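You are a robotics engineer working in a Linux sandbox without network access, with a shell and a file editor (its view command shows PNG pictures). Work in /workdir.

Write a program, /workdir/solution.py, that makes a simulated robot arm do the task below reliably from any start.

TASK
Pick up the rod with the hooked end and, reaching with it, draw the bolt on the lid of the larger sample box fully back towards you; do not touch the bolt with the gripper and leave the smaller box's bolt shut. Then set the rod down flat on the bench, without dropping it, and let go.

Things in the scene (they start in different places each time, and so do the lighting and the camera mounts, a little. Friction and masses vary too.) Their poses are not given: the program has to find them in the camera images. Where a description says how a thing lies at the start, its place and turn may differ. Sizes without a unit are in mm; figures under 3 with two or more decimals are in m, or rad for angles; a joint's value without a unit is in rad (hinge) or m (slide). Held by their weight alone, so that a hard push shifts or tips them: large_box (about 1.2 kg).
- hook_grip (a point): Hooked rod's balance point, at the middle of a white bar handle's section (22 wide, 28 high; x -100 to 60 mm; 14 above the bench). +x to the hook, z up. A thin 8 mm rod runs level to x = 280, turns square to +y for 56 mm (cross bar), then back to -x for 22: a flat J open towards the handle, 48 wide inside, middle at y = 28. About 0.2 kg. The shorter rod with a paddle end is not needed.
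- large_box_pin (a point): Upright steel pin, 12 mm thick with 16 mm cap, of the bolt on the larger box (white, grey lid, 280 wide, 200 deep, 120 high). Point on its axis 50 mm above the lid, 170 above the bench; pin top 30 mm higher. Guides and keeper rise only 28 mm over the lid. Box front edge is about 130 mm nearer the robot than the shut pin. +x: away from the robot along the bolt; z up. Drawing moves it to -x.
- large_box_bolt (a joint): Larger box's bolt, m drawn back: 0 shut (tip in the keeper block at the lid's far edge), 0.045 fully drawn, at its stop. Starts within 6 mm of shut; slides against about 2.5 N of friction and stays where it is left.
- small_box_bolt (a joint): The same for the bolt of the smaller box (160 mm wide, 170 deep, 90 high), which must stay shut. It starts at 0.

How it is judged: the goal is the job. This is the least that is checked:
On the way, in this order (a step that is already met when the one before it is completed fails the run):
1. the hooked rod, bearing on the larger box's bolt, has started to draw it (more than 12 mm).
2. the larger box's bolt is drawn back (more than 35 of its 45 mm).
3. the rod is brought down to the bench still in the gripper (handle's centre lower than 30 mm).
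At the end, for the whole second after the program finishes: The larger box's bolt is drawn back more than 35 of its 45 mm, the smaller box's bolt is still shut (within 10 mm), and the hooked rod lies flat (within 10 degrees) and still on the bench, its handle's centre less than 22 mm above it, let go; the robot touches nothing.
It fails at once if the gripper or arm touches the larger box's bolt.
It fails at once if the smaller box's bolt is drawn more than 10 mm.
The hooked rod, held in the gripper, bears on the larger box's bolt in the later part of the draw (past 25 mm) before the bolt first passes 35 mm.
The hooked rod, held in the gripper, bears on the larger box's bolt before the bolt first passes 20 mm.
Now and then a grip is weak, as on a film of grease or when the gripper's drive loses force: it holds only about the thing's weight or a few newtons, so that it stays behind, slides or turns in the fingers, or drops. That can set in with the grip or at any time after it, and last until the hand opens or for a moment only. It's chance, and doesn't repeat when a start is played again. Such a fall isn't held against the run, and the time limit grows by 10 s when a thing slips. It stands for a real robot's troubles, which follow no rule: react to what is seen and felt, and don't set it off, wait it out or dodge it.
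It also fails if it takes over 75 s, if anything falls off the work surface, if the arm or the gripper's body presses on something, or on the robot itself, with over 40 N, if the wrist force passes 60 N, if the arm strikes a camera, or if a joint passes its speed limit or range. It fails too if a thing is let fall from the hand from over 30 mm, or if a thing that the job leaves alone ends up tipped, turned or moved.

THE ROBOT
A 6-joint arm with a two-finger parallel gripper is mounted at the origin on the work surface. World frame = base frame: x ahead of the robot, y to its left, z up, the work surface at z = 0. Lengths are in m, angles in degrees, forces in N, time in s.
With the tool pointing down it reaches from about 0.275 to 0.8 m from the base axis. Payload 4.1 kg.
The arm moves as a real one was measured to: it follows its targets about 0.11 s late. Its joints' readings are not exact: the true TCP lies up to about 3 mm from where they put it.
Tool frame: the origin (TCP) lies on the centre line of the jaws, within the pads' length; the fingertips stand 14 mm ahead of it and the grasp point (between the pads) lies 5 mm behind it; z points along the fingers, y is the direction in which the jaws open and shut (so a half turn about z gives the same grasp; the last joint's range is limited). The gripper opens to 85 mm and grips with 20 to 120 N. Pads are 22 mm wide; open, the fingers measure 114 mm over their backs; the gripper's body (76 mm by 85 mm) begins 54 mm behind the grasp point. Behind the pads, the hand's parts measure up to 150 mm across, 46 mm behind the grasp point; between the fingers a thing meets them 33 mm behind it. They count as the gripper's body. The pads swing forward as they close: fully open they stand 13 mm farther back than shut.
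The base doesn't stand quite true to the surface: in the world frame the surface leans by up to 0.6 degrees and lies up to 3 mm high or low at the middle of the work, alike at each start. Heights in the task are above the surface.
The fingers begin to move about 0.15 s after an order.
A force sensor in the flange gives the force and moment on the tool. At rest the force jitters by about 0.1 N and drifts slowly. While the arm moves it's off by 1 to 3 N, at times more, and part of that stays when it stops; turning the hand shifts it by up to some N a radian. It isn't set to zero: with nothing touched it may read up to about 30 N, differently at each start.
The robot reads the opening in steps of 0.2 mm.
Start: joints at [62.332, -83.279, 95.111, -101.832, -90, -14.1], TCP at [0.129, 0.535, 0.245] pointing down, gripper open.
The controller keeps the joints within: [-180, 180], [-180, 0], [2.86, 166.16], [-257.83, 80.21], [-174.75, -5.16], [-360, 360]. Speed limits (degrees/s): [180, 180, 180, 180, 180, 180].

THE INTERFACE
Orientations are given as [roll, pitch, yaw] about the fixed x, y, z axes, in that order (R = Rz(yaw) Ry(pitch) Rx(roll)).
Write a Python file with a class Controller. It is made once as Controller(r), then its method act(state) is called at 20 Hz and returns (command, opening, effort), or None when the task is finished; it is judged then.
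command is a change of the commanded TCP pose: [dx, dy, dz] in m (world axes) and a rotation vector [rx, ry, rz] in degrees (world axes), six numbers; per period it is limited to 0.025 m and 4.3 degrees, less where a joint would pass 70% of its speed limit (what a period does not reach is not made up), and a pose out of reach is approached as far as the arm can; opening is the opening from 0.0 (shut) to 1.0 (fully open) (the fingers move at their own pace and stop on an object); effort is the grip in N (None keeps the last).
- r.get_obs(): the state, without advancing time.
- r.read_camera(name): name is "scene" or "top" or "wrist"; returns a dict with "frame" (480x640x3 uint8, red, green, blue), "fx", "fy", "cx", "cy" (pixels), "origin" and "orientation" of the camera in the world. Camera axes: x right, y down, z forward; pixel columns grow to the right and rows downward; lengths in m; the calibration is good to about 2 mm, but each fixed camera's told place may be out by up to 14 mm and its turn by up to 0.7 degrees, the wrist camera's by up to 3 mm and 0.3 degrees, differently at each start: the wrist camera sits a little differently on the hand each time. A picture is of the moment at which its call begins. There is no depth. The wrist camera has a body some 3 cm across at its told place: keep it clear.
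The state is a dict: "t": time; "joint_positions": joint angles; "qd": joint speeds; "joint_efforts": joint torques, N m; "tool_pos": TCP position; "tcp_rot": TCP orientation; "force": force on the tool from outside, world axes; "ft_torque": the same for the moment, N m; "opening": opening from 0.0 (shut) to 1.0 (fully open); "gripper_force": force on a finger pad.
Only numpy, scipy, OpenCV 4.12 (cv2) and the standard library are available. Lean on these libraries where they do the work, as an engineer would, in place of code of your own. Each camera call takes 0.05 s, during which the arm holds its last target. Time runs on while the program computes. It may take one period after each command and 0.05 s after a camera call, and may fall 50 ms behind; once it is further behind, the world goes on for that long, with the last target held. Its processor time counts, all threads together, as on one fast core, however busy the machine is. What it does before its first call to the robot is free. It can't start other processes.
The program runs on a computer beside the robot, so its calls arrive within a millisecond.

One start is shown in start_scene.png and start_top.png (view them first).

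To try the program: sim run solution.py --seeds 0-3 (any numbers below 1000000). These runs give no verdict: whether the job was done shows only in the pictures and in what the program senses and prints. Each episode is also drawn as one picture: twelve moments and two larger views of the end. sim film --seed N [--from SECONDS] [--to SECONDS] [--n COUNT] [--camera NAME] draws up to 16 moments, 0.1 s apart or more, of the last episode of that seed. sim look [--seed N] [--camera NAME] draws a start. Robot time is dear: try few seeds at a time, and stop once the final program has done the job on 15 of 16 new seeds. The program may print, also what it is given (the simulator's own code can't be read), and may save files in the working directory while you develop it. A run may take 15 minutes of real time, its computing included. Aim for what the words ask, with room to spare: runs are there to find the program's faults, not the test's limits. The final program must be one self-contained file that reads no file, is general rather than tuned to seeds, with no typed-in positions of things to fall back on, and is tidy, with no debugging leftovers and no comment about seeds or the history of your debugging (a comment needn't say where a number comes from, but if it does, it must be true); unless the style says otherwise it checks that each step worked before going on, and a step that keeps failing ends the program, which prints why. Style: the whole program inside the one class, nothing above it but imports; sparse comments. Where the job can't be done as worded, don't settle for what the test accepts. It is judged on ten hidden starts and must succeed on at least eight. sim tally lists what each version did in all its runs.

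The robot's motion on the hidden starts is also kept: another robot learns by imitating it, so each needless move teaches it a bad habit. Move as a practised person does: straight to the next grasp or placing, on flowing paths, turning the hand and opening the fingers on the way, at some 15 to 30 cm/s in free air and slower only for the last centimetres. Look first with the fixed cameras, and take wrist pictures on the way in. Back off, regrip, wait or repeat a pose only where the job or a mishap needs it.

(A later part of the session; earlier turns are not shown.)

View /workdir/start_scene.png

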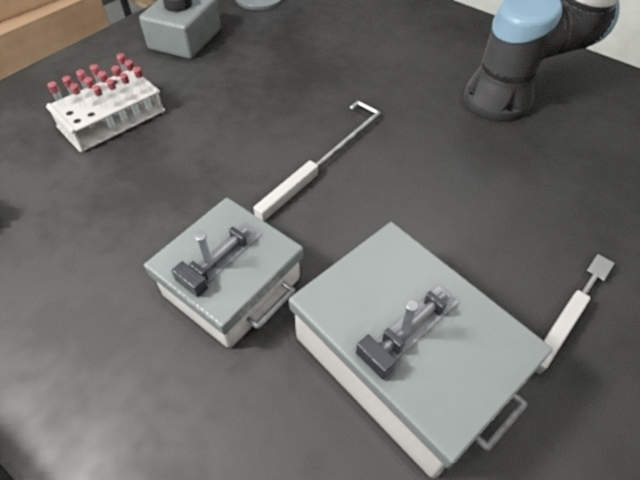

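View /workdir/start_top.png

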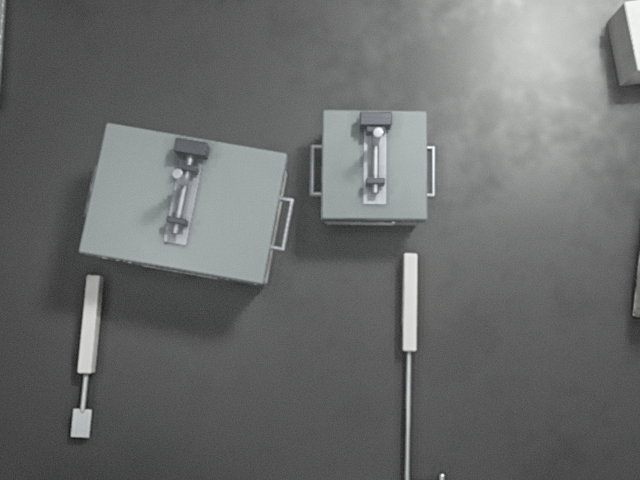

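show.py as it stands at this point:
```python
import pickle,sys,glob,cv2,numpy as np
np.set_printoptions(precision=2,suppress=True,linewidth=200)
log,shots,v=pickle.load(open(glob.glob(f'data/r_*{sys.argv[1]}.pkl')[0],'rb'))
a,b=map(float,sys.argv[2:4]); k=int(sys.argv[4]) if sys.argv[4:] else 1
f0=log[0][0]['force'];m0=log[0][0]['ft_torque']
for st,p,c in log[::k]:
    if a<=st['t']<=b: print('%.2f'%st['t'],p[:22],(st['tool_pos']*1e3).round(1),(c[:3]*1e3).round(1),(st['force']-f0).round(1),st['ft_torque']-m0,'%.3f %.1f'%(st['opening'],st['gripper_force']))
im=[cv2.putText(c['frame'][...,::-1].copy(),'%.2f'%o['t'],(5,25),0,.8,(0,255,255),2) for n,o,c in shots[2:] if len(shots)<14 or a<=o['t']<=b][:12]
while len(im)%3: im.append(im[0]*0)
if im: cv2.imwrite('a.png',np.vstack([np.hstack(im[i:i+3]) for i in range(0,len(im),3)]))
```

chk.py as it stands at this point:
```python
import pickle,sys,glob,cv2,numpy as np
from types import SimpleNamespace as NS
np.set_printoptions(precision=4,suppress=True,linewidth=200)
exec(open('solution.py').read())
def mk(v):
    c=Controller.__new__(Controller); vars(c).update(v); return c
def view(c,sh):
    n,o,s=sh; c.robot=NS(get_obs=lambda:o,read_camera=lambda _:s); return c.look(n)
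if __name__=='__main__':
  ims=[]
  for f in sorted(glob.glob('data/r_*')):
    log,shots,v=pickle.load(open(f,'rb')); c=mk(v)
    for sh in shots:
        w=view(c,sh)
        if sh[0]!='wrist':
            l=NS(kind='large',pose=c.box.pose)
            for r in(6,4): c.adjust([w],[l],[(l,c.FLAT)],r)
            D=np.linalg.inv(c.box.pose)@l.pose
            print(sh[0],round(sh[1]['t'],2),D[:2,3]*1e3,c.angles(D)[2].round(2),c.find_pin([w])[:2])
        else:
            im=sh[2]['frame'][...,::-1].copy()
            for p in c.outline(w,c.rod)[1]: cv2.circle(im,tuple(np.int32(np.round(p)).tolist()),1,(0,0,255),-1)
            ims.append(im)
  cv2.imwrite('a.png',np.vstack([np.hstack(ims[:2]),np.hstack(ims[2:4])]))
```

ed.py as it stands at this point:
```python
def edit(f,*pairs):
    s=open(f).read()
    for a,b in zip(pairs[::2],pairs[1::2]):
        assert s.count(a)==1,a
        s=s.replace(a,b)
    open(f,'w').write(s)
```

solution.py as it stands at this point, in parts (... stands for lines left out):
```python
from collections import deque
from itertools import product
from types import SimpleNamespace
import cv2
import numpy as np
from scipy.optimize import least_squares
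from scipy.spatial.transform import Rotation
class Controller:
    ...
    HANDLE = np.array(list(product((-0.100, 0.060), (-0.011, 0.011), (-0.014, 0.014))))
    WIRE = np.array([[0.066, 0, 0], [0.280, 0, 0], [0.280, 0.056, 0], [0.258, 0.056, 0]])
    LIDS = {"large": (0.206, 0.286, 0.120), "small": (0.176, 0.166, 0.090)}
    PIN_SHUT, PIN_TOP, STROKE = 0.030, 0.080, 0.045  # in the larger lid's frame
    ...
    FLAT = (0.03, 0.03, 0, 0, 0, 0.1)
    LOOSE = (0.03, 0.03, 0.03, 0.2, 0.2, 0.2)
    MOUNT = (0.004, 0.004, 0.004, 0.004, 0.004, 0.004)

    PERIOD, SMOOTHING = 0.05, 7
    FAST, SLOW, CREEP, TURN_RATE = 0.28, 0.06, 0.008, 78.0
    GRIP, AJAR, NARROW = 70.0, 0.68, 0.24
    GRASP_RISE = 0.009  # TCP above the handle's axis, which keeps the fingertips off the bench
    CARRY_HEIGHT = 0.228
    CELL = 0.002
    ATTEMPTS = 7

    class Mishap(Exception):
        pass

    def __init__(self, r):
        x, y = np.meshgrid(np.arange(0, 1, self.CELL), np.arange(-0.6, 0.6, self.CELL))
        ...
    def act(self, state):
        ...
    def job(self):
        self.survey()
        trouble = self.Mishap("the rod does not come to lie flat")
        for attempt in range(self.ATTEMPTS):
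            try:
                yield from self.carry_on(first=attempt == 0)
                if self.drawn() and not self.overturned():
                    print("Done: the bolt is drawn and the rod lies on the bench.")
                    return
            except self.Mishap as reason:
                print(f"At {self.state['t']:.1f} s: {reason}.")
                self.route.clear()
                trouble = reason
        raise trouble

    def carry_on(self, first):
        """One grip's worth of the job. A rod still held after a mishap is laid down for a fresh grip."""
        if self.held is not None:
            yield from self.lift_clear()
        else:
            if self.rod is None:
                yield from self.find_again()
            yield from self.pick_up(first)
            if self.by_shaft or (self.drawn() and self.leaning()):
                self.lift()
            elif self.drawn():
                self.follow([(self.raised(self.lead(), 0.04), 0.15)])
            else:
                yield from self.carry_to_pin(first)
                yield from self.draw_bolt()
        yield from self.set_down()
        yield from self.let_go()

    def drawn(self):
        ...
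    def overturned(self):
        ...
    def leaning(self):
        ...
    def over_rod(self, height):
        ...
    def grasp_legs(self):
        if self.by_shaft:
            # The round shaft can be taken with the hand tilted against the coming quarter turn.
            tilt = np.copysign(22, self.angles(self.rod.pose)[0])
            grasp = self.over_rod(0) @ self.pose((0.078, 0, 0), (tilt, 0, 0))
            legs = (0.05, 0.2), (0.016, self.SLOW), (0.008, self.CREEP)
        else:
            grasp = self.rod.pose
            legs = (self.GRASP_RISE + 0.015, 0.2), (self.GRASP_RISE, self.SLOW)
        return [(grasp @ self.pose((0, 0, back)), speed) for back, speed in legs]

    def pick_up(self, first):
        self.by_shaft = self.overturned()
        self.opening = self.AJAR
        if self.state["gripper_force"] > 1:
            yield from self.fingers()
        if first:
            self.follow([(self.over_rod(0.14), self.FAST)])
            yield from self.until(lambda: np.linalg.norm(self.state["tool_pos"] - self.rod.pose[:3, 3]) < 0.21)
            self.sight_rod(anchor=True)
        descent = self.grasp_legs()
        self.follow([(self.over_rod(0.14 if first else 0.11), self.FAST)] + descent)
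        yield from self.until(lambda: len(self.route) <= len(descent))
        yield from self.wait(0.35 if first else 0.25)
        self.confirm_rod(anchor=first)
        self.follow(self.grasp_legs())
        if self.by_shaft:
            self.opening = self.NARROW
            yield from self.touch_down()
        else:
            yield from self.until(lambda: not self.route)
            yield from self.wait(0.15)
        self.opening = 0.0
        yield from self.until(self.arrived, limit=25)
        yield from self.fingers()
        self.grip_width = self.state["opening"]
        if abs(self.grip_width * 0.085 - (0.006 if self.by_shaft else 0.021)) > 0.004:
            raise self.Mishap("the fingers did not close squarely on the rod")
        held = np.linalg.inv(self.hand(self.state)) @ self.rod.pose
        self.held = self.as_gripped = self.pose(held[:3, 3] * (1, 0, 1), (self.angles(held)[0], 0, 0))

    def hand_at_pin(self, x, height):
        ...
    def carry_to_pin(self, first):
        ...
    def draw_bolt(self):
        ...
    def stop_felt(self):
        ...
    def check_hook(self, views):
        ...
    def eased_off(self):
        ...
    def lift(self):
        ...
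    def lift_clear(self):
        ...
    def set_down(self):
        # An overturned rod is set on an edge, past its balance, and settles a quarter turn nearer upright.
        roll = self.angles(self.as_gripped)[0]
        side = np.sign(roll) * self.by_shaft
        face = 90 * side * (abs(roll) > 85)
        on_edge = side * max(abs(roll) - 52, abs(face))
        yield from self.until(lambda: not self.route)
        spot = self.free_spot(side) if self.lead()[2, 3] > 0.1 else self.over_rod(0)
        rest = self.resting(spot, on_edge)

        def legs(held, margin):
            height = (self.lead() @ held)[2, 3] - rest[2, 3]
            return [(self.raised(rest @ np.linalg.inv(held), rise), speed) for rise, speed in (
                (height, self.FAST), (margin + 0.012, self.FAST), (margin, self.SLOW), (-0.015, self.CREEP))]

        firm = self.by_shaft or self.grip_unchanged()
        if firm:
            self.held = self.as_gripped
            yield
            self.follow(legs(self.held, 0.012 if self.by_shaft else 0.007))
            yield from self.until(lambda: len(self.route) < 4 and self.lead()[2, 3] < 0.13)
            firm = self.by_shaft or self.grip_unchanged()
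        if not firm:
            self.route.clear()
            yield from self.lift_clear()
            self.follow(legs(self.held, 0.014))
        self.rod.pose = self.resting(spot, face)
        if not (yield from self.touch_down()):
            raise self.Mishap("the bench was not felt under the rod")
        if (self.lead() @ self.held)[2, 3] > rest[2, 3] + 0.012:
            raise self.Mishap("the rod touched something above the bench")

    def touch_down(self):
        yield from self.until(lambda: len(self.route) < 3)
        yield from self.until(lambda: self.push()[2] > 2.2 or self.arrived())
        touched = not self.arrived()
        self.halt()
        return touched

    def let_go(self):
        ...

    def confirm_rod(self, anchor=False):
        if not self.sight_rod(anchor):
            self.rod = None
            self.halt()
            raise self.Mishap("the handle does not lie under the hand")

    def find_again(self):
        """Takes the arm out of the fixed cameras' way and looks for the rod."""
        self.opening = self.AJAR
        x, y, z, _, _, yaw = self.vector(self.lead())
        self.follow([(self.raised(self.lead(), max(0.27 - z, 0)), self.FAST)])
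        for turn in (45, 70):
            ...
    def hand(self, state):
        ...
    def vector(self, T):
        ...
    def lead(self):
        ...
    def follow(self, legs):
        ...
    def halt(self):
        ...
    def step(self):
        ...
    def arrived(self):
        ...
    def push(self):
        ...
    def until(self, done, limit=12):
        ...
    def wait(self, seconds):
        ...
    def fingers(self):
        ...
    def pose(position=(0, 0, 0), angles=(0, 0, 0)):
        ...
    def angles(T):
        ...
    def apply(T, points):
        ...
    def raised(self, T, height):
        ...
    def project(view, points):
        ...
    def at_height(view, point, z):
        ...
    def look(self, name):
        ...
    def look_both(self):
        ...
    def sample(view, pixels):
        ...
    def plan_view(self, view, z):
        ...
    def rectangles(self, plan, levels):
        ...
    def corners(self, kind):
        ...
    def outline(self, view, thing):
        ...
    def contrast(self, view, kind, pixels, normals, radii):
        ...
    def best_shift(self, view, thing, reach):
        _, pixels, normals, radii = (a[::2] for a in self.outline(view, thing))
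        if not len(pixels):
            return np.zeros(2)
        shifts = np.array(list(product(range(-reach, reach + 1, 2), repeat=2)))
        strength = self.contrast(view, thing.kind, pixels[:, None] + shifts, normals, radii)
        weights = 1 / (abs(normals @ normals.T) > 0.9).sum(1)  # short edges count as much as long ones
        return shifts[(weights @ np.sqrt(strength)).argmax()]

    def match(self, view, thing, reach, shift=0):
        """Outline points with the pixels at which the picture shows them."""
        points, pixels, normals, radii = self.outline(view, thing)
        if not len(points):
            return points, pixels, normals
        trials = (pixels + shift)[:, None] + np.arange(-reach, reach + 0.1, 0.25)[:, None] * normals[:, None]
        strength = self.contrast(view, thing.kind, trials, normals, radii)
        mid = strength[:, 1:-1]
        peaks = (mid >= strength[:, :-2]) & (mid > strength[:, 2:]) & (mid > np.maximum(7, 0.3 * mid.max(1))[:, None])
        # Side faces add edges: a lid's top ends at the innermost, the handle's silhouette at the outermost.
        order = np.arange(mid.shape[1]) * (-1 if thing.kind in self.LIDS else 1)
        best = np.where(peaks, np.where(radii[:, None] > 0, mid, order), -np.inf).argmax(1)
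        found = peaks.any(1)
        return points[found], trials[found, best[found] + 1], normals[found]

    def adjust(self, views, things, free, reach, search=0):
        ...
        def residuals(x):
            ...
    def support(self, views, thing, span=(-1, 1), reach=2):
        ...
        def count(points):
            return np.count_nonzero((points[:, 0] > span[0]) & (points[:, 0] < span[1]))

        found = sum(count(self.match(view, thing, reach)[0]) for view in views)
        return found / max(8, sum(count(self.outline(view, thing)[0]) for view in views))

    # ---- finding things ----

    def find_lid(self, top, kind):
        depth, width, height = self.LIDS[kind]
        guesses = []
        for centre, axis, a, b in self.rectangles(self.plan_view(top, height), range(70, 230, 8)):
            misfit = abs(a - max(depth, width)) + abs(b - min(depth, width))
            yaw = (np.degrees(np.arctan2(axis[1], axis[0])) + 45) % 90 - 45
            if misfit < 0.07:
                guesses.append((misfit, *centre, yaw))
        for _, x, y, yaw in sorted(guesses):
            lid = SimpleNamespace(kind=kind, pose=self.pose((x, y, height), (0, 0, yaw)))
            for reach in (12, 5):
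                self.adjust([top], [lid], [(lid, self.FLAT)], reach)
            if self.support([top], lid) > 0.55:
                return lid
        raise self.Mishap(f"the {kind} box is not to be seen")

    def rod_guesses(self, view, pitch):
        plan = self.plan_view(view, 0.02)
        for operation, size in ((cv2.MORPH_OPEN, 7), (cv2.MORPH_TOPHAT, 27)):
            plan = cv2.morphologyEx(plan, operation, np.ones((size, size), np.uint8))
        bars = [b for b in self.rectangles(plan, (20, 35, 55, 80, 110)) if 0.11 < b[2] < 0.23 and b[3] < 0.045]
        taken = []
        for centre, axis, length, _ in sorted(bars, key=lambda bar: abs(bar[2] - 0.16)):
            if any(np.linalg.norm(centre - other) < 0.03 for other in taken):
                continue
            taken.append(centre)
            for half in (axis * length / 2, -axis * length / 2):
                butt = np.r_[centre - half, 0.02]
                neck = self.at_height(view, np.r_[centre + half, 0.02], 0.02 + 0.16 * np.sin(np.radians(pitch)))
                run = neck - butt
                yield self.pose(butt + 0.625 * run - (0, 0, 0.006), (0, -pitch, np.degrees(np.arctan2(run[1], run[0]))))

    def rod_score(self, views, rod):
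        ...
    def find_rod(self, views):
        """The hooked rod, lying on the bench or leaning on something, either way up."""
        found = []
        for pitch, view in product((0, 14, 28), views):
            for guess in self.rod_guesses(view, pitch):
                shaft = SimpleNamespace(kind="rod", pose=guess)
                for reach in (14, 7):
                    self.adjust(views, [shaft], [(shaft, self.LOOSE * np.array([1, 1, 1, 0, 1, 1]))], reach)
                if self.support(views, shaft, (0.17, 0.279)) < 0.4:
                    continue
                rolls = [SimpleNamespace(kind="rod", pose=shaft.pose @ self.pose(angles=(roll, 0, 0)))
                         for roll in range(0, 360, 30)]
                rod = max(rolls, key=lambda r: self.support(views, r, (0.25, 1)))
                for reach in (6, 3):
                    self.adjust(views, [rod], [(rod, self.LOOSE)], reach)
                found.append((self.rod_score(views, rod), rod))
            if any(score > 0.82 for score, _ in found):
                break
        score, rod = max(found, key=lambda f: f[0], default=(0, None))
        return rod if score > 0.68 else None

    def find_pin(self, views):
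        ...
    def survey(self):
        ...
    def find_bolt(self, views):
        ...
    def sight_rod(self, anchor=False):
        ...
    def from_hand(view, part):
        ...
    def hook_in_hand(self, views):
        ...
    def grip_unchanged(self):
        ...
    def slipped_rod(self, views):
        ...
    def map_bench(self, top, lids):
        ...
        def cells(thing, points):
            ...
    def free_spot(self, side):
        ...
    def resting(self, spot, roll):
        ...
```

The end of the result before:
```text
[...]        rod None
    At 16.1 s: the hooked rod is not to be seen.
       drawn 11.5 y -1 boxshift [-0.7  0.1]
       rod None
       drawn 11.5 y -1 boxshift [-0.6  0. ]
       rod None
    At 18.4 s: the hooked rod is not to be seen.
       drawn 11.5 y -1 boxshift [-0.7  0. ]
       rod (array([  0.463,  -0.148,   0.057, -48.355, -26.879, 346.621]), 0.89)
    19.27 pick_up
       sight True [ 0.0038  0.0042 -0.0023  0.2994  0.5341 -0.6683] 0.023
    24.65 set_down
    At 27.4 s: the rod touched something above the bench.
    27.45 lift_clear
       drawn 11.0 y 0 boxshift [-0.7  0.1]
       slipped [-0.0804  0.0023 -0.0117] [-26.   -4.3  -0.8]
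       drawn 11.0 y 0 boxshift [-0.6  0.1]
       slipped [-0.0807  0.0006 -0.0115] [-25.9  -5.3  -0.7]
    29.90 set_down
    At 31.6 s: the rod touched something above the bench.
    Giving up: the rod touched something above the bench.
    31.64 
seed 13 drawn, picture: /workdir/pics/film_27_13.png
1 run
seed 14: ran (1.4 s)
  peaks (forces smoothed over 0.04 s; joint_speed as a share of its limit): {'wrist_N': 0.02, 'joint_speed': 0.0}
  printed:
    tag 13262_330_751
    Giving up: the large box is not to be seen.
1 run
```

```bash
cd /workdir; python3 show.py 104_290 24 28 3; python3 - <<'E'
from chk import *
log,shots,v=pickle.load(open(glob.glob(f'data/r_*330_751.pkl')[0],'rb'))
ims=[s[2]['frame'][...,::-1] for s in shots]
log,shots,v=pickle.load(open(glob.glob(f'data/r_*104_290.pkl')[0],'rb'))
print([(s[0][0],round(s[1]['t'],2)) for s in shots])
for t in(10.7,13,27.4):
    ims+=[s[2]['frame'][...,::-1] for s in shots if s[0]!='wrist' and s[1]['t']>t][:2]
ims+=[s[2]['frame'][...,::-1] for s in shots if s[0]=='wrist' and s[1]['t']>10.7][:1]
cv2.imwrite('a.png',np.vstack([np.hstack(ims[i:i+3]) for i in(0,3,6)]))
E
```

View /workdir/a.png

```text
24.00 pick_up/touch_down/unt [ 531.4 -156.6   97.2] [ 531.7 -157.1   96.3] [ 0.7 -0.9  0.4] [0.58 0.22 0.93] 0.240 0.0
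24.15 pick_up/touch_down/unt [ 531.7 -157.1   96.3] [ 531.9 -157.4   95.7] [ 0.4 -0.7  0.2] [0.58 0.22 0.91] 0.240 0.0
24.30 pick_up/until [ 531.9 -157.4   95.8] [ 531.9 -157.4   95.8] [ 0.5 -0.7  0.2] [0.58 0.22 0.92] 0.240 0.0
24.45 pick_up/fingers/wait [ 531.9 -157.4   95.7] [ 531.9 -157.4   95.8] [ 0.5 -0.9  0.4] [0.58 0.22 0.93] 0.240 0.0
24.60 pick_up/fingers [ 532.1 -157.6   96.3] [ 531.9 -157.4   95.8] [-0.8 -0.1  6.1] [0.03 0.08 0.7 ] 0.057 68.6
24.75 set_down/until [ 532.1 -157.6   96.5] [ 531.9 -157.4  100.3] [ 0.  -1.   3.4] [0.21 0.1  0.75] 0.057 68.5
24.90 set_down/until [ 531.7 -157.3  100.5] [ 531.9 -157.4  116.2] [ 1.4 -1.3 -2.9] [0.85 0.29 0.85] 0.057 68.4
25.05 set_down/until [ 531.8 -157.4  115.9] [ 531.9 -157.4  141.8] [ 1.2 -1.2 -2.9] [0.83 0.3  0.85] 0.057 68.4
25.20 set_down/until [ 531.9 -157.4  140.6] [ 531.9 -157.4  168.8] [ 2.2 -1.3 -1.7] [0.85 0.2  0.96] 0.057 68.4
25.35 set_down/until [ 532.  -157.4  167.5] [ 531.9 -157.4  195.8] [ 0.6 -0.5 -2.5] [0.86 0.32 0.92] 0.057 68.5
25.50 set_down [ 532.  -157.4  194.5] [ 531.9 -157.4  220.8] [ 0.5 -2.3 -2.1] [0.84 0.31 0.92] 0.057 68.5
25.65 set_down/until [ 531.8 -157.9  218.9] [ 528.6 -164.8  233.5] [ 0.7 -1.5 -2. ] [0.89 0.26 0.97] 0.057 68.5
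25.80 set_down/until [ 528.6 -165.1  231.7] [ 520.4 -183.3  232.3] [ 1.  -0.2 -0.4] [0.9  0.28 0.97] 0.062 57.8
25.95 set_down/until [ 520.6 -183.3  231.3] [ 509.  -209.2  226.2] [ 1.9 -0.2 -1.6] [0.67 0.11 0.96] 0.055 72.3
26.10 set_down/until [ 509.5 -208.5  225.6] [ 497.5 -235.1  220. ] [-0.1 -1.9 -2.5] [0.33 0.11 0.88] 0.055 72.3
26.25 set_down/until [ 498.  -234.3  219.5] [ 486.  -261.1  213.9] [ 1.8 -2.7 -3.2] [0.04 0.12 0.84] 0.055 72.3
26.40 set_down/until [ 486.4 -260.1  213.4] [ 475.3 -285.2  205.4] [-0.4 -2.1 -2.2] [-0.28  0.19  0.77] 0.055 72.3
26.55 set_down/until [ 476.  -283.9  204.2] [ 469.1 -299.3  182.9] [ 0.8 -4.1 -2.7] [-0.61  0.38  0.67] 0.055 72.3
26.70 set_down/touch_down/un [ 469.6 -298.6  182.2] [ 467.6 -302.5  145.3] [-0.6 -5.8 -2.5] [-0.72  0.5   0.65] 0.055 72.3
26.85 set_down/touch_down/un [ 467.8 -302.8  146. ] [ 467.6 -302.5  103.3] [-0.8 -2.9 -3.9] [-0.69  0.52  0.66] 0.055 72.3
27.00 set_down/touch_down/un [ 467.7 -302.8  104.4] [ 467.6 -302.5   65.2] [-0.4 -3.2 -3.9] [-0.69  0.52  0.66] 0.055 72.3
27.15 set_down/touch_down/un [ 467.6 -302.6   66.9] [ 467.6 -302.5   41. ] [-0.8 -3.  -4.1] [-0.71  0.54  0.66] 0.055 72.3
27.30 set_down/touch_down/un [ 467.4 -302.4   42.5] [ 467.6 -302.5   32.5] [ 0.2 -3.5 -5.3] [-0.72  0.57  0.66] 0.055 72.3
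27.45 lift_clear/until [ 467.5 -302.4   33.1] [ 467.5 -302.4   33.1] [ 0.1 -3.6 -1.6] [-0.31  0.47  0.59] 0.055 72.5
27.60 lift_clear/wait [ 467.5 -302.3   32.3] [ 467.5 -302.4   33.1] [-0.5 -3.3 -1.7] [-0.24  0.61  0.73] 0.055 72.5
[('t', 0.0), ('s', 0.05), ('w', 3.01), ('w', 3.71), ('t', 7.66), ('s', 7.76), ('t', 10.31), ('s', 10.41), ('w', 10.46), ('t', 10.96), ('s', 11.06), ('w', 11.11), ('w', 11.16), ('t', 11.74), ('s', 11.84), ('w', 11.89), ('w', 11.94), ('t', 14.29), ('s', 14.39), ('t', 16.03), ('s', 16.13), ('t', 17.57), ('s', 17.67), ('t', 18.35), ('s', 18.45), ('t', 19.17), ('s', 19.27), ('w', 22.1), ('t', 27.65), ('s', 27.75), ('w', 27.8), ('t', 29.8), ('s', 29.9), ('w', 29.95)]
```

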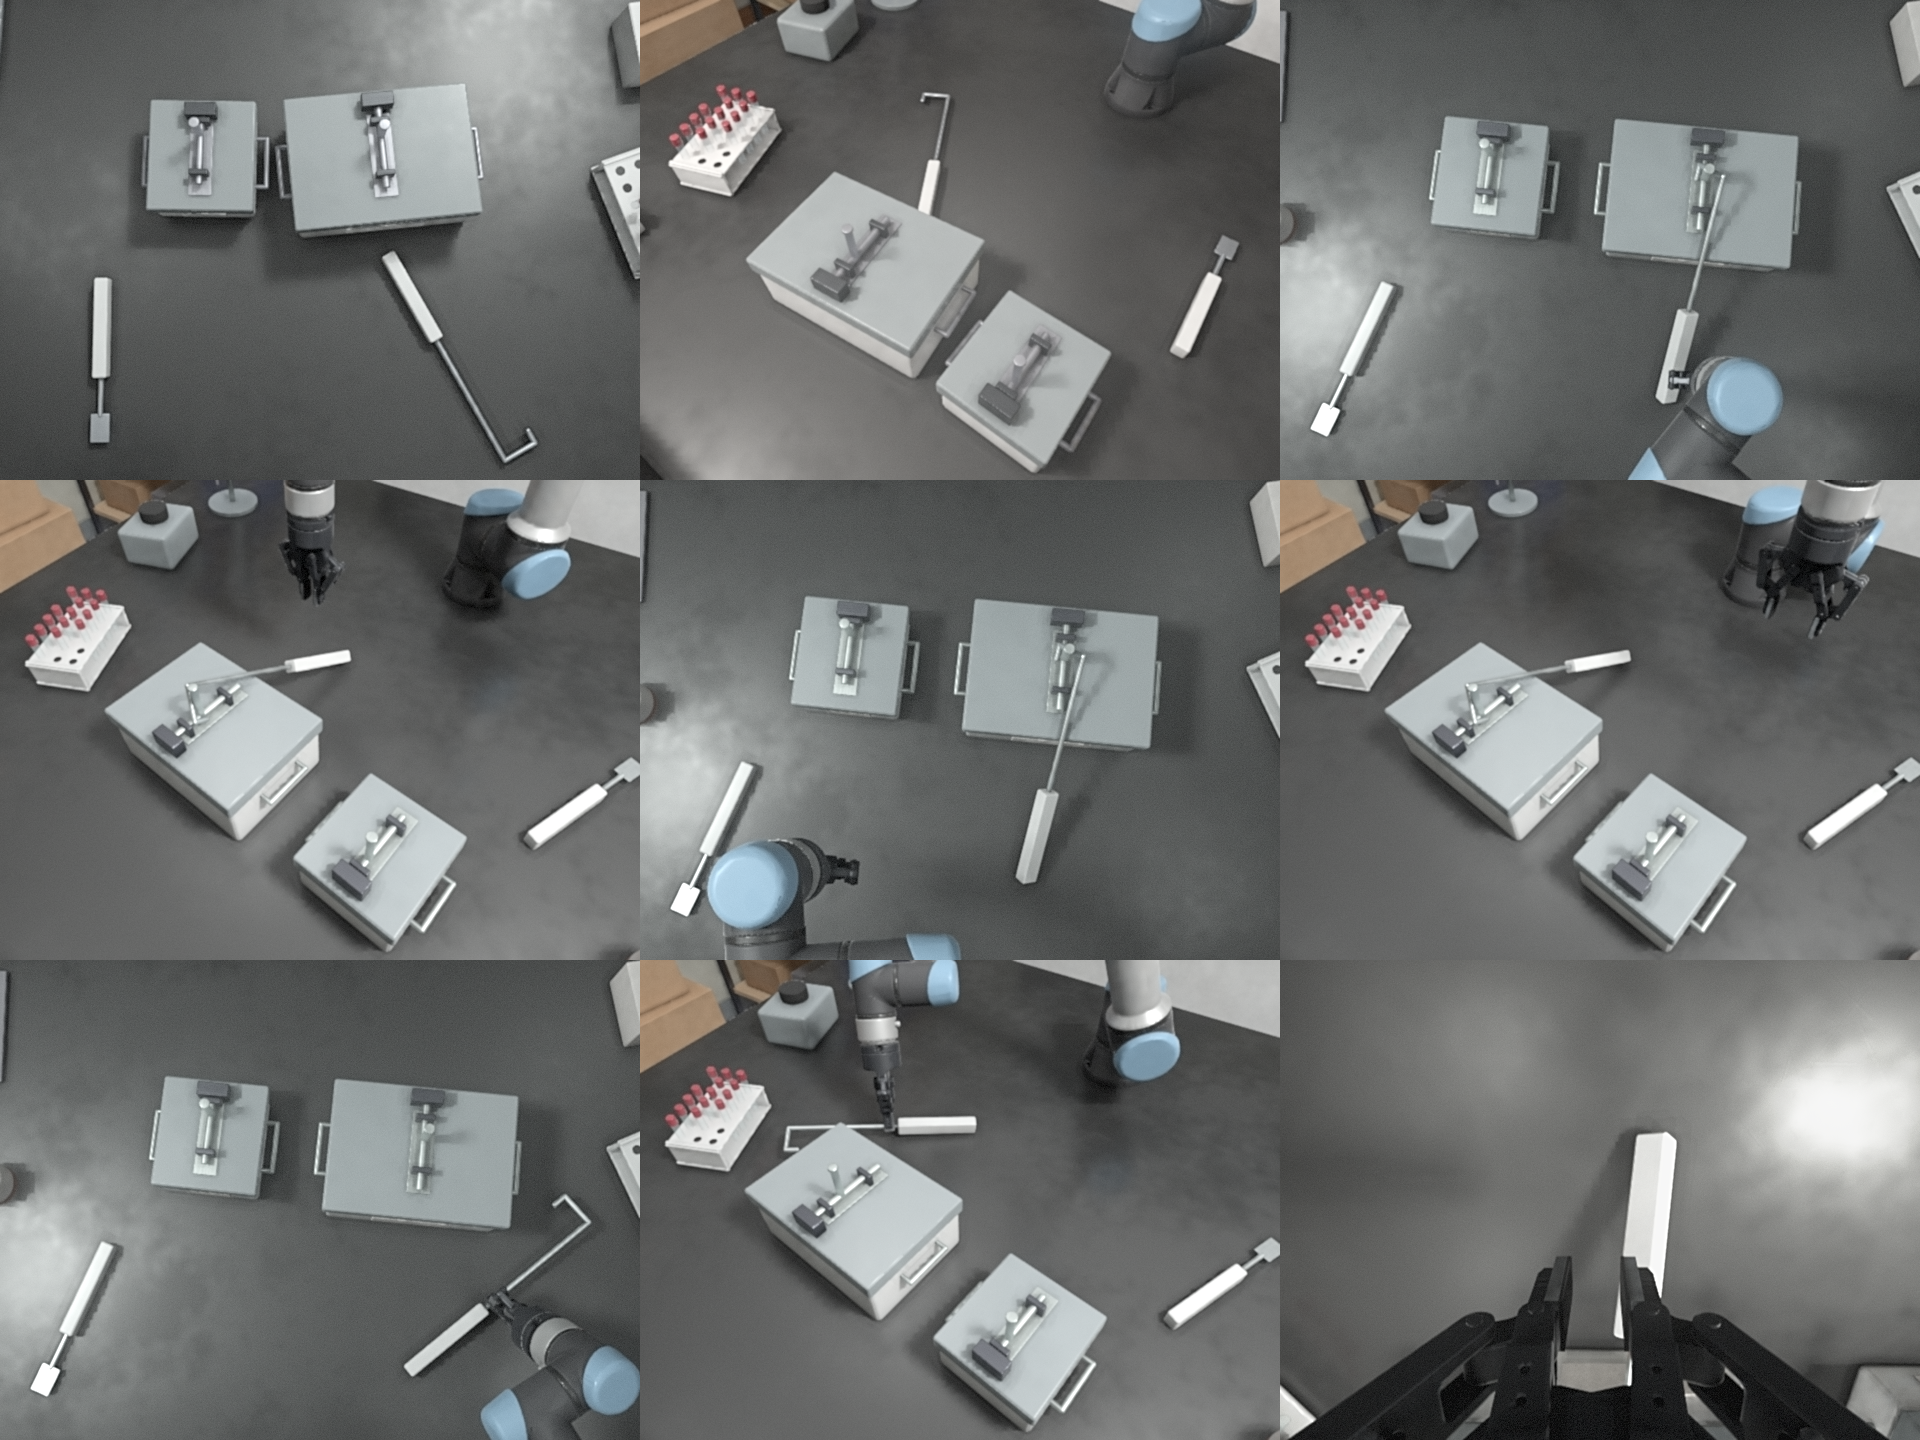

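```bash
cd /workdir; python3 - <<'E'
from ed import edit
s=open('solution.py').read()
a=s.index('    def find_lid');b=s.index('    def rod_guesses')
s=s[:a]+'''    def find_lid(self, top, kind):
        """Searches for the lid's outline round a plain inside; glare rules out going by brightness."""
        height, cell, half = self.LIDS[kind][2], 2 * self.CELL, 46
        edges = cv2.dilate(cv2.Canny(self.plan_view(top, height), 25, 50), np.ones((3, 3), np.uint8))
        edges = cv2.pyrDown(np.float32(edges))
        guesses = []
        for yaw in range(-36, 37, 3):
            ring = cv2.convexHull(np.float32(self.apply(self.pose(angles=(0, 0, yaw)), self.corners(kind))[:, :2]))
            template = np.zeros((2 * half + 1,) * 2, np.float32)
            for scale, weight in ((1, 1), (0.8, -1)):
                cv2.polylines(template, [np.int32(np.round(ring * scale / cell + half))], True, weight)
            _, score, _, corner = cv2.minMaxLoc(cv2.matchTemplate(edges, template, cv2.TM_CCORR))
            guesses.append((score, *(self.grid[0, 0, :2] + (np.array(corner) + half) * cell), yaw))
        for _, x, y, yaw in sorted(guesses, reverse=True)[:5]:
            lid = SimpleNamespace(kind=kind, pose=self.pose((x, y, height), (0, 0, yaw)))
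            for reach in (10, 5):
                self.adjust([top], [lid], [(lid, self.FLAT)], reach)
            if self.support([top], lid) > 0.65:
                return lid
        raise self.Mishap(f"the {kind} box is not to be seen")

'''+s[b:]
open('solution.py','w').write(s)
edit('solution.py','''        trouble = self.Mishap("the rod does not come to lie flat")
''','''        troubles = []
''','''                trouble = reason
        raise trouble
''','''                troubles.append(str(reason))
                if troubles.count(str(reason)) == 4:
                    raise
        raise self.Mishap("too many mishaps")
''','ATTEMPTS = 7','ATTEMPTS = 12','(0.008, self.CREEP)','(0.005, self.CREEP)','(0.016, self.SLOW)','(0.014, self.SLOW)',
'''            yield from self.touch_down()
''','''            yield from self.touch_down(2.2)
''','''        if not (yield from self.touch_down()):''','''        # A rod that may hang askew is pressed harder, so that it pivots flat between the pads.
        if not (yield from self.touch_down(2.2 if firm and not self.by_shaft else 6)):''',
'def touch_down(self):','def touch_down(self, force):','self.push()[2] > 2.2','self.push()[2] > force',
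'rest[2, 3] + 0.012:','rest[2, 3] + 0.013:',
'''                rod = max(rolls, key=lambda r: self.support(views, r, (0.25, 1)))
                for reach in (6, 3):
                    self.adjust(views, [rod], [(rod, self.LOOSE)], reach)
                found.append((self.rod_score(views, rod), rod))
''','''                for rod in sorted(rolls, key=lambda r: -self.support(views, r, (0.25, 1), reach=4))[:4]:
                    for reach in (6, 3):
                        self.adjust(views, [rod], [(rod, self.LOOSE)], reach)
                    found.append((self.rod_score(views, rod), rod))
''','range(0, 360, 30)','range(0, 360, 18)','(0.17, 0.279)) < 0.4','(0.13, 0.279)) < 0.3')
E
cat > reg.py <<'E'
from chk import *
import time
cv2.setNumThreads(1)
seen=set()
for f in sorted(glob.glob('data/r_*')):
    log,shots,v=pickle.load(open(f,'rb')); key=f.split('_')[-1]
    d={n:s for n,o,s in shots[:2]}; c=Controller(NS(get_obs=lambda:shots[0][1],read_camera=d.get))
    if key not in seen:
        seen.add(key); t=time.process_time(); c.survey(); t=time.process_time()-t; vs=[c.look('top'),c.look('scene')]
        print(key,round(t,2),c.vector(c.box.pose)[[0,1,5]],c.vector(c.rod.pose)[[0,1,5]],c.pin[:2],round(c.rod_score(vs,c.rod),2),round(c.support(vs,c.box),2))
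    vars(c).update(v); ph={round(l[0]['t'],3):l[1] for l in log}
    for i,sh in enumerate(shots):
        p=max((l for l in log if l[0]['t']<=sh[1]['t']+1e-6),key=lambda l:l[0]['t'])[1]
        if sh[0]=='top' and p.startswith('find_again'):
            vs=[view(c,s) for s in shots[i:i+2]]; t=time.process_time(); r=c.find_rod(vs)
            print('     refind',f[7:],r and (c.vector(r.pose).round(3),round(float(c.rod_score(vs,r)),2)),round(time.process_time()-t,2))
E
OMP_NUM_THREADS=1 python3 reg.py
```

```text
609.pkl 0.32 [  0.7113   0.2174 360.7489] [  0.4273  -0.1239 212.2673] [ 0.03  -0.001] 1.0 0.98
     refind 13034_212_609.pkl (array([  0.477,   0.209,   0.058,  85.575, -27.038, 355.999]), 0.76) 0.97
606.pkl 0.29 [  0.7172  -0.1398 365.9786] [  0.4935  -0.2223 190.7662] [ 0.028 -0.001] 0.94 1.0
     refind 13065_743_606.pkl (array([  0.463,  -0.169,   0.053, -44.808, -25.657, 361.464]), 0.87) 0.68
389.pkl 0.3 [  0.7202   0.1614 353.2007] [  0.5273  -0.1704 195.7148] [ 0.025 -0.001] 0.98 0.97
     refind 13101_400_389.pkl (array([  0.397,   0.094,   0.011,  -0.037,  -0.365, 331.197]), 0.82) 0.84
909.pkl 0.31 [  0.665    0.2411 356.8631] [  0.4512  -0.2346 166.2883] [ 0.0285 -0.002 ] 0.96 0.98
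473.pkl 0.31 [  0.738   -0.1444 355.3078] [  0.4955  -0.2224 179.0107] [0.0255 0.    ] 0.91 1.0
     refind 13156_702_473.pkl (array([  0.544,  -0.231,   0.013,   1.38 ,  -0.157, 250.605]), 0.96) 0.15
290.pkl 0.31 [  0.7028  -0.1737 353.6572] [  0.4682  -0.194  183.2093] [0.0245 0.    ] 0.95 1.0
     refind 13220_104_290.pkl (array([  0.463,  -0.149,   0.057, -48.384, -26.403, 346.104]), 0.84) 0.56
     refind 13220_104_290.pkl (array([  0.463,  -0.149,   0.057, -48.777, -26.624, 346.045]), 0.84) 0.56
     refind 13220_104_290.pkl (array([  0.463,  -0.149,   0.057, -48.778, -26.698, 346.086]), 0.85) 0.54
     refind 13220_104_290.pkl (array([  0.463,  -0.148,   0.056, -48.398, -26.734, 346.602]), 0.88) 0.54
     refind 13220_104_290.pkl (array([  0.463,  -0.148,   0.056, -48.55 , -27.078, 346.622]), 0.89) 0.55
751.pkl 0.3 [  0.7531  -0.1223 367.2484] [  0.5263  -0.1948 210.5161] [0.0275 0.    ] 0.96 1.0
174.pkl 0.39 [  0.7115  -0.1667 368.4755] [  0.4867  -0.212  198.0895] [ 0.0305 -0.001 ] 0.94 0.99
604.pkl 0.29 [  0.7185   0.176  348.0808] [  0.476   -0.3077 170.558 ] [0.025 0.   ] 0.97 1.0
Traceback (most recent call last):
  File "/workdir/reg.py", line 9, in <module>
    seen.add(key); t=time.process_time(); c.survey(); t=time.process_time()-t; vs=[c.look('top'),c.look('scene')]
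                                          ~~~~~~~~^^
  File "<string>", line 627, in survey
chk.Controller.Mishap: the hooked rod is not to be seen
```

```bash
cd /workdir; cat > t.py <<'E'
from chk import *
def draw(c,v,fr,things,k=2):
    im=cv2.resize(fr[...,::-1].copy(),None,fx=k,fy=k,interpolation=cv2.INTER_CUBIC)
    for t,col in zip(things,((0,0,255),(0,200,0),(255,0,0))):
        for p in c.outline(v,t)[1]: cv2.circle(im,tuple(np.int32(np.round((p+.5)*k-.5)).tolist()),1,col,-1)
    return im
if __name__=='__main__':
  log,shots,v=pickle.load(open(glob.glob('data/r_*594_45.pkl')[0],'rb'))
  d={n:s for n,o,s in shots[:2]}; c=Controller(NS(get_obs=lambda:shots[0][1],read_camera=d.get))
  vs=[c.look('top'),c.look('scene')]; lids=[c.find_lid(vs[0],k) for k in c.LIDS]
  print([c.vector(l.pose) for l in lids],[c.best_shift(v,l,39) for v in vs for l in lids])
  free=[(view, c.MOUNT) for view in vs] + [(lid, c.FLAT) for lid in lids]
  c.adjust(vs,lids,free,6,search=39); c.adjust(vs,lids,free,10)
  r1=np.hstack([draw(c,v,d[n]['frame'],lids,1) for v,n in zip(vs,d)])
  log,shots,v=pickle.load(open(glob.glob('data/r_*212_609.pkl')[0],'rb')); vars(c).update(v)
  sh=[s for s in shots if s[1]['t']>10][:2]; r2=[]
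  R=[NS(kind='rod',pose=c.pose((.477,.209,.058),(r,-27,356))) for r in(85,-50)]
  for s in sh:
    w=view(c,s); im=draw(c,w,s[2]['frame'],R,5); x,y=np.int32(c.project(w,c.apply(R[0].pose,c.WIRE[1]))*5); r2.append(im[y-320:y+320,x-320:x+320])
  cv2.imwrite('a.png',np.vstack([r1,np.hstack(r2)]))
E
python3 t.py
```

View /workdir/a.png

```text
[array([  0.7197,   0.175 ,   0.12  ,   0.    ,   0.    , 350.1635]), array([  0.7584,  -0.1524,   0.09  ,   0.    ,   0.    , 356.9936])] [array([-1, -1]), array([-1, -1]), array([-3,  7]), array([11,  1])]
```

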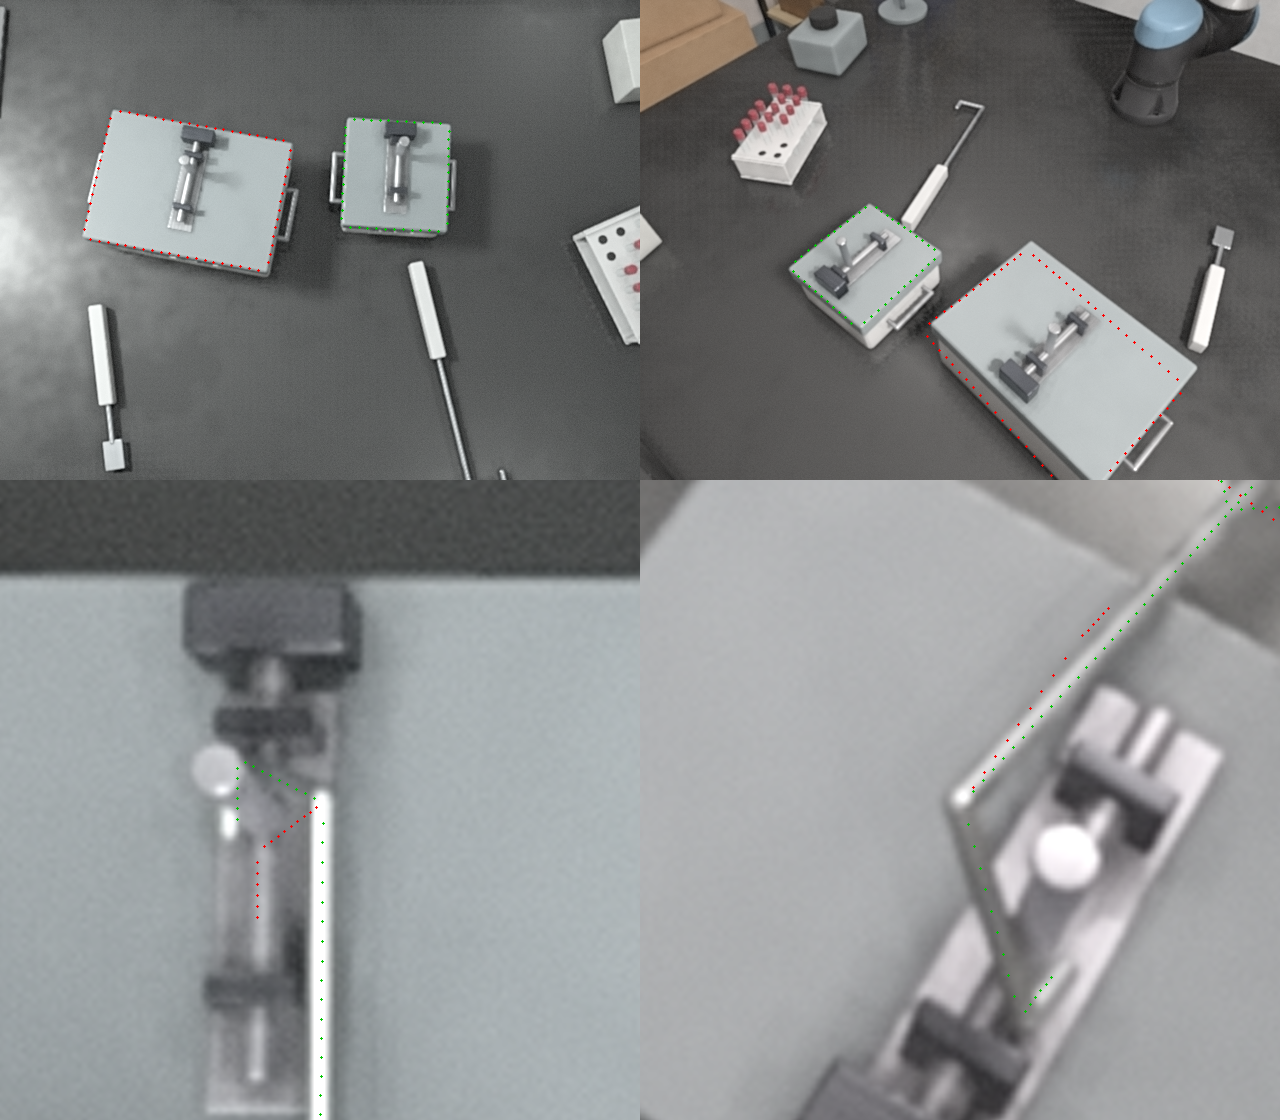

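```bash
cd /workdir; python3 - <<'E'
from ed import edit
edit('solution.py','''        strength = self.contrast(view, thing.kind, pixels[:, None] + shifts, normals, radii)
''','''        deep, inner, outer = (self.sample(view, (pixels + out * normals)[:, None] + shifts) for out in (-13, -3, 3))
        if thing.kind in self.LIDS:
            strength = np.sqrt(abs(inner - outer)) - np.sqrt(abs(inner - deep))
        else:
            strength = np.sqrt(np.maximum(inner - outer, 0))
''','weights @ np.sqrt(strength)','weights @ strength','_, pixels, normals, radii = (a[::2]','_, pixels, normals, _ = (a[::2]',
'''        found = peaks.any(1)
''','''        # Where the hook is seen in line with the shaft, a match says nothing about it.
        neck, bend = self.project(view, self.apply(thing.pose, self.WIRE[:2]))
        off_shaft = abs((pixels - bend) @ ((bend - neck)[::-1] * (1, -1))) > 5 * np.linalg.norm(bend - neck)
        found = peaks.any(1) & (off_shaft | (radii == 0) | (points[:, 1] == 0))
''')
E
OMP_NUM_THREADS=1 python3 reg.py; cat > stress.py <<'E'
from chk import *
from multiprocessing import Pool
cv2.setNumThreads(1)
def one(f):
    log,shots,v=pickle.load(open(f,'rb')); rng=np.random.default_rng(1); out=[]
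    for k in range(9):
        a=k>0
        d={n:{**s,'origin':s['origin']+a*rng.uniform(-.008,.008,3),'orientation':s['orientation']+a*rng.uniform(-.4,.4,3),'frame':np.uint8(np.clip(s['frame']*(1+a*rng.uniform(-.3,.15))+a*rng.normal(0,2,(480,640,1)),0,255))} for n,o,s in shots[:2]}
        c=Controller(NS(get_obs=lambda:shots[0][1],read_camera=d.get))
        try: c.survey(); out.append(np.r_[(np.linalg.inv(c.box.pose)@c.rod.pose)[:2,3],c.pin[:2]])
        except Exception as e: print(f,k,e)
    return f[7:],(abs(np.array(out)-np.median(out,0)).max(0)*1e3).round(1)
fs={f.split('_')[-1]:f for f in sorted(glob.glob('data/r_*'))}
with Pool(4) as p:
    for r in p.map(one,fs.values()): print(*r)
E
OMP_NUM_THREADS=1 python3 stress.py
```

```text
609.pkl 0.42 [  0.7089   0.2198 360.6374] [  0.4248  -0.1208 212.2243] [ 0.0305 -0.002 ] 0.97 0.99
     refind 13034_212_609.pkl (array([  0.477,   0.208,   0.061, -35.362, -26.961, 356.162]), 0.72) 1.33
606.pkl 0.39 [  0.7167  -0.1398 365.9784] [  0.4929  -0.2223 190.7747] [ 0.028 -0.001] 0.91 1.0
     refind 13065_743_606.pkl (array([  0.463,  -0.169,   0.053, -52.728, -25.579, 361.599]), 0.85) 0.89
389.pkl 0.38 [  0.7201   0.1617 353.2533] [  0.5271  -0.1702 195.7193] [ 0.025 -0.001] 0.95 0.97
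     refind 13101_400_389.pkl (array([  0.397,   0.094,   0.011,   0.046,  -0.409, 331.202]), 0.8) 1.07
909.pkl 0.39 [  0.6656   0.2401 356.8785] [  0.4519  -0.2357 166.2807] [ 0.0285 -0.002 ] 0.95 0.98
473.pkl 1.66 [  0.7381  -0.1444 355.3013] [  0.4955  -0.2225 179.0062] [0.0255 0.    ] 0.88 1.0
     refind 13156_702_473.pkl (array([  0.544,  -0.231,   0.013,   1.24 ,  -0.184, 250.614]), 0.93) 0.2
290.pkl 0.4 [  0.7026  -0.1736 353.6633] [  0.468   -0.1938 183.2095] [0.0245 0.    ] 0.92 1.0
     refind 13220_104_290.pkl (array([  0.463,  -0.149,   0.057, -48.426, -26.426, 346.109]), 0.83) 0.73
     refind 13220_104_290.pkl (array([  0.463,  -0.149,   0.056, -48.574, -26.753, 345.987]), 0.85) 0.78
     refind 13220_104_290.pkl (array([  0.463,  -0.149,   0.057, -48.708, -26.639, 346.085]), 0.83) 0.74
     refind 13220_104_290.pkl (array([  0.463,  -0.148,   0.057, -48.632, -26.811, 346.57 ]), 0.87) 0.7
     refind 13220_104_290.pkl (array([  0.463,  -0.148,   0.057, -48.604, -27.101, 346.639]), 0.87) 0.71
751.pkl 0.39 [  0.7527  -0.1222 367.2497] [  0.5259  -0.1946 210.5156] [0.0275 0.    ] 0.93 1.0
174.pkl 0.85 [  0.711   -0.1667 368.4722] [  0.4861  -0.2121 198.1081] [ 0.03  -0.001] 0.91 0.99
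604.pkl 0.38 [  0.7183   0.176  348.0783] [  0.4758  -0.3077 170.5525] [0.0245 0.    ] 0.96 1.0
data/r_13262_330_751.pkl 6 the hooked rod is not to be seen
data/r_88030_594_45.pkl 0 the hooked rod is not to be seen
data/r_88030_594_45.pkl 2 the hooked rod is not to be seen
data/r_88030_594_45.pkl 4 the hooked rod is not to be seen
data/r_88030_594_45.pkl 5 the hooked rod is not to be seen
data/r_88030_594_45.pkl 6 the hooked rod is not to be seen
88454_30_609.pkl [0.4 0.3 0.5 1. ]
13065_743_606.pkl [0.4 0.2 0.5 1. ]
13101_400_389.pkl [0.4 0.2 1.  1. ]
13137_901_909.pkl [0.7 0.4 0.5 0. ]
13156_702_473.pkl [0.4 0.3 0.5 0. ]
13220_104_290.pkl [0.5 0.2 0.5 1. ]
13262_330_751.pkl [0.2 0.3 0.8 0.5]
87871_689_174.pkl [0.5 1.5 1.  1. ]
87871_690_604.pkl [0.8 0.6 0.5 0. ]
88030_594_45.pkl [0.3 0.4 0.3 0.5]
88225_645_549.pkl [0.4 0.1 0.5 0. ]
88225_648_1365.pkl [0.5 0.3 0.5 0. ]
88225_649_268.pkl [0.4 0.2 0.5 0. ]
88779_6_325.pkl [0.4 0.3 0.5 0. ]
88508_886_23.pkl [0.3 0.4 0.5 1. ]
Traceback (most recent call last):
  File "/workdir/reg.py", line 9, in <module>
    seen.add(key); t=time.process_time(); c.survey(); t=time.process_time()-t; vs=[c.look('top'),c.look('scene')]
                                          ~~~~~~~~^^
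  File "<string>", line 634, in survey
chk.Controller.Mishap: the hooked rod is not to be seen
```

```bash
cd /workdir; python3 t.py
```

View /workdir/a.png

```text
[array([  0.7197,   0.175 ,   0.12  ,   0.    ,   0.    , 350.1635]), array([  0.7584,  -0.1524,   0.09  ,   0.    ,   0.    , 356.9936])] [array([ 1, -1]), array([ 1, -1]), array([-3,  7]), array([13, -1])]
```

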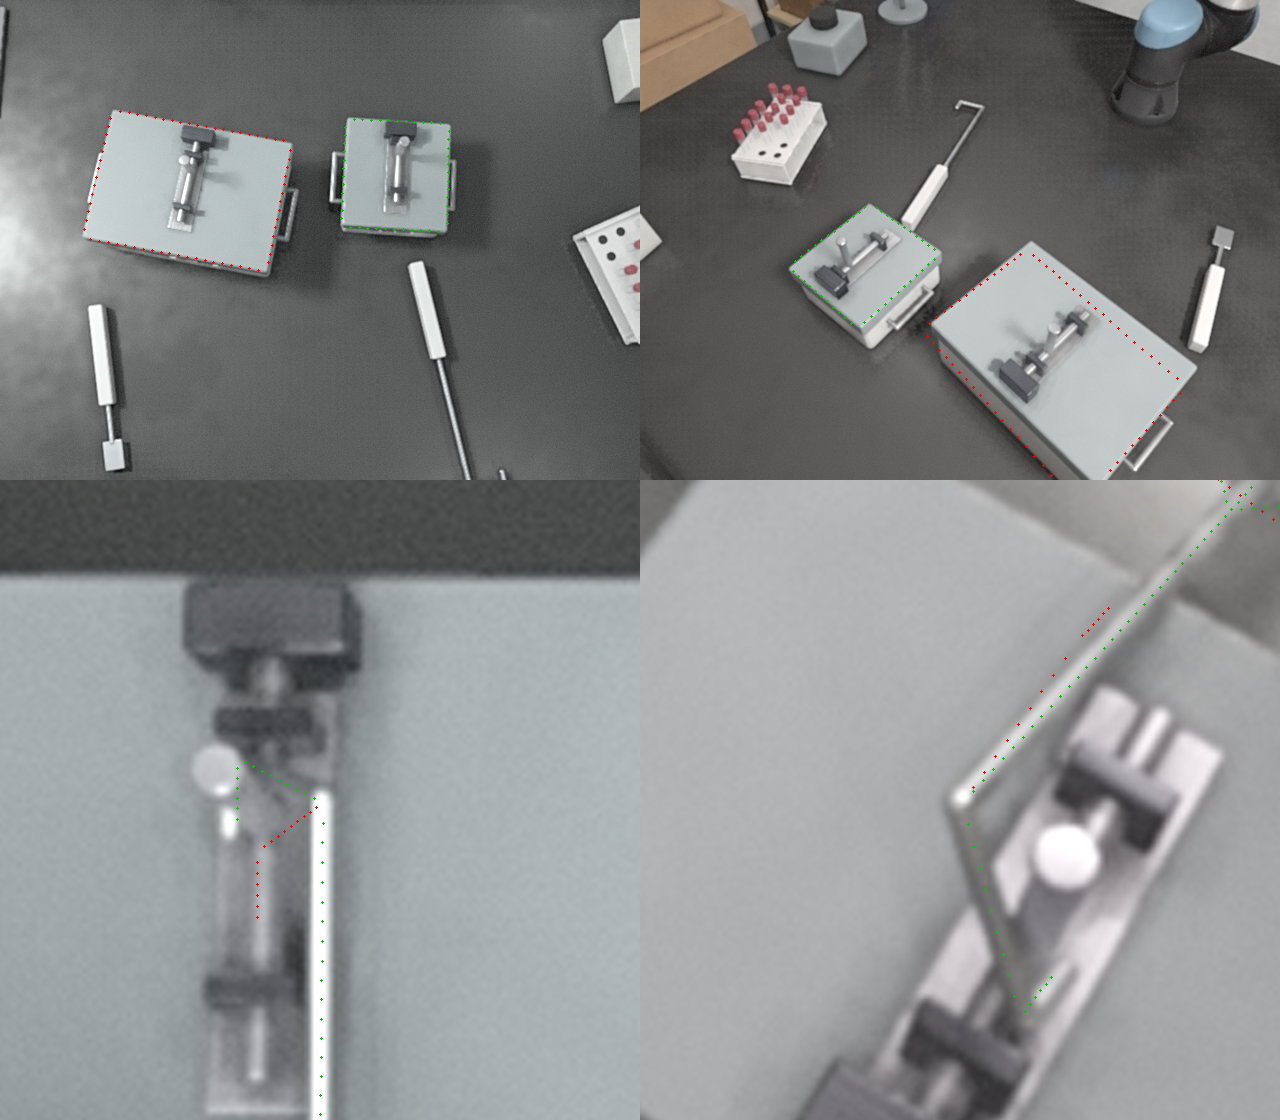

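```bash
cd /workdir; python3 - <<'E'
from t import *
log,shots,v=pickle.load(open(glob.glob('data/r_*594_45.pkl')[0],'rb'))
d={n:s for n,o,s in shots[:2]}; c=Controller(NS(get_obs=lambda:shots[0][1],read_camera=d.get))
vs=[c.look('top'),c.look('scene')]; l=c.find_lid(vs[0],'large'); w=vs[1]
p,px,n,_=c.outline(w,l); c.mounts=v['mounts']; true=c.project(c.look('scene'),c.apply(v['box'].pose,p))-px
wt=1/(abs(n@n.T)>.9).sum(1)
for i in range(0,len(p),3): print(p[i,:2],n[i].round(2),round(1/wt[i]),true[i].round(),[np.int32([c.sample(w,(px+o*n+s)[:,None])[i,0] for o in(-13,-3,3)]) for s in(true.mean(0),(-3,7))])
E
```

```text
[-0.0893  0.143 ] [0.77 0.63] 26 [ 8. -7.] [array([197, 177,  93], dtype=int32), array([199, 206,  88], dtype=int32)]
[-0.0481  0.143 ] [0.77 0.63] 26 [ 8. -7.] [array([199, 178,  99], dtype=int32), array([198, 207,  90], dtype=int32)]
[-0.0069  0.143 ] [0.77 0.63] 26 [ 9. -8.] [array([197, 178,  93], dtype=int32), array([198, 203,  89], dtype=int32)]
[0.0343 0.143 ] [0.77 0.63] 26 [10. -8.] [array([199, 183,  83], dtype=int32), array([199, 205, 144], dtype=int32)]
[0.103  0.1021] [-0.71  0.7 ] 38 [11. -8.] [array([197, 124,  98], dtype=int32), array([109, 106,  43], dtype=int32)]
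[0.103  0.0613] [-0.71  0.7 ] 38 [11. -7.] [array([193, 145,  96], dtype=int32), array([111, 106,  43], dtype=int32)]
[0.103  0.0204] [-0.71  0.7 ] 38 [11. -6.] [array([ 96, 148,  90], dtype=int32), array([109, 108,  46], dtype=int32)]
[ 0.103  -0.0204] [-0.71  0.7 ] 38 [11. -6.] [array([ 75, 165,  88], dtype=int32), array([105, 110,  50], dtype=int32)]
[ 0.103  -0.0613] [-0.71  0.7 ] 38 [11. -5.] [array([197, 179,  86], dtype=int32), array([101, 110,  53], dtype=int32)]
[ 0.103  -0.1021] [-0.71  0.7 ] 38 [11. -4.] [array([199, 188,  85], dtype=int32), array([97, 72, 79], dtype=int32)]
[ 0.0893 -0.143 ] [-0.63 -0.78] 26 [11. -3.] [array([198, 150,  42], dtype=int32), array([67, 61, 46], dtype=int32)]
[ 0.0481 -0.143 ] [-0.63 -0.78] 26 [10. -3.] [array([199, 166,  78], dtype=int32), array([199, 197,  59], dtype=int32)]
[ 0.0069 -0.143 ] [-0.63 -0.78] 26 [10. -3.] [array([199, 173,  74], dtype=int32), array([199, 199,  77], dtype=int32)]
[-0.0343 -0.143 ] [-0.63 -0.78] 26 [ 9. -3.] [array([197, 182,  84], dtype=int32), array([199, 199,  69], dtype=int32)]
[-0.0755 -0.143 ] [-0.63 -0.78] 26 [ 8. -3.] [array([195, 185,  99], dtype=int32), array([196, 199,  94], dtype=int32)]
[-0.103  -0.1158] [ 0.62 -0.79] 38 [ 8. -3.] [array([195, 162,  94], dtype=int32), array([195, 195, 195], dtype=int32)]
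[-0.103  -0.0749] [ 0.62 -0.79] 38 [ 8. -4.] [array([195, 177,  94], dtype=int32), array([197, 197, 196], dtype=int32)]
[-0.103 -0.034] [ 0.62 -0.79] 38 [ 8. -4.] [array([196, 186,  91], dtype=int32), array([193, 196, 196], dtype=int32)]
[-0.103   0.0068] [ 0.62 -0.79] 38 [ 8. -5.] [array([195, 192,  86], dtype=int32), array([167, 189, 195], dtype=int32)]
[-0.103   0.0477] [ 0.62 -0.79] 38 [ 8. -5.] [array([197, 198,  87], dtype=int32), array([196, 197, 198], dtype=int32)]
[-0.103   0.0885] [ 0.62 -0.79] 38 [ 8. -6.] [array([198, 201,  85], dtype=int32), array([201, 199, 198], dtype=int32)]
[-0.103   0.1294] [ 0.62 -0.79] 38 [ 8. -7.] [array([197, 199,  89], dtype=int32), array([199, 198, 197], dtype=int32)]
```

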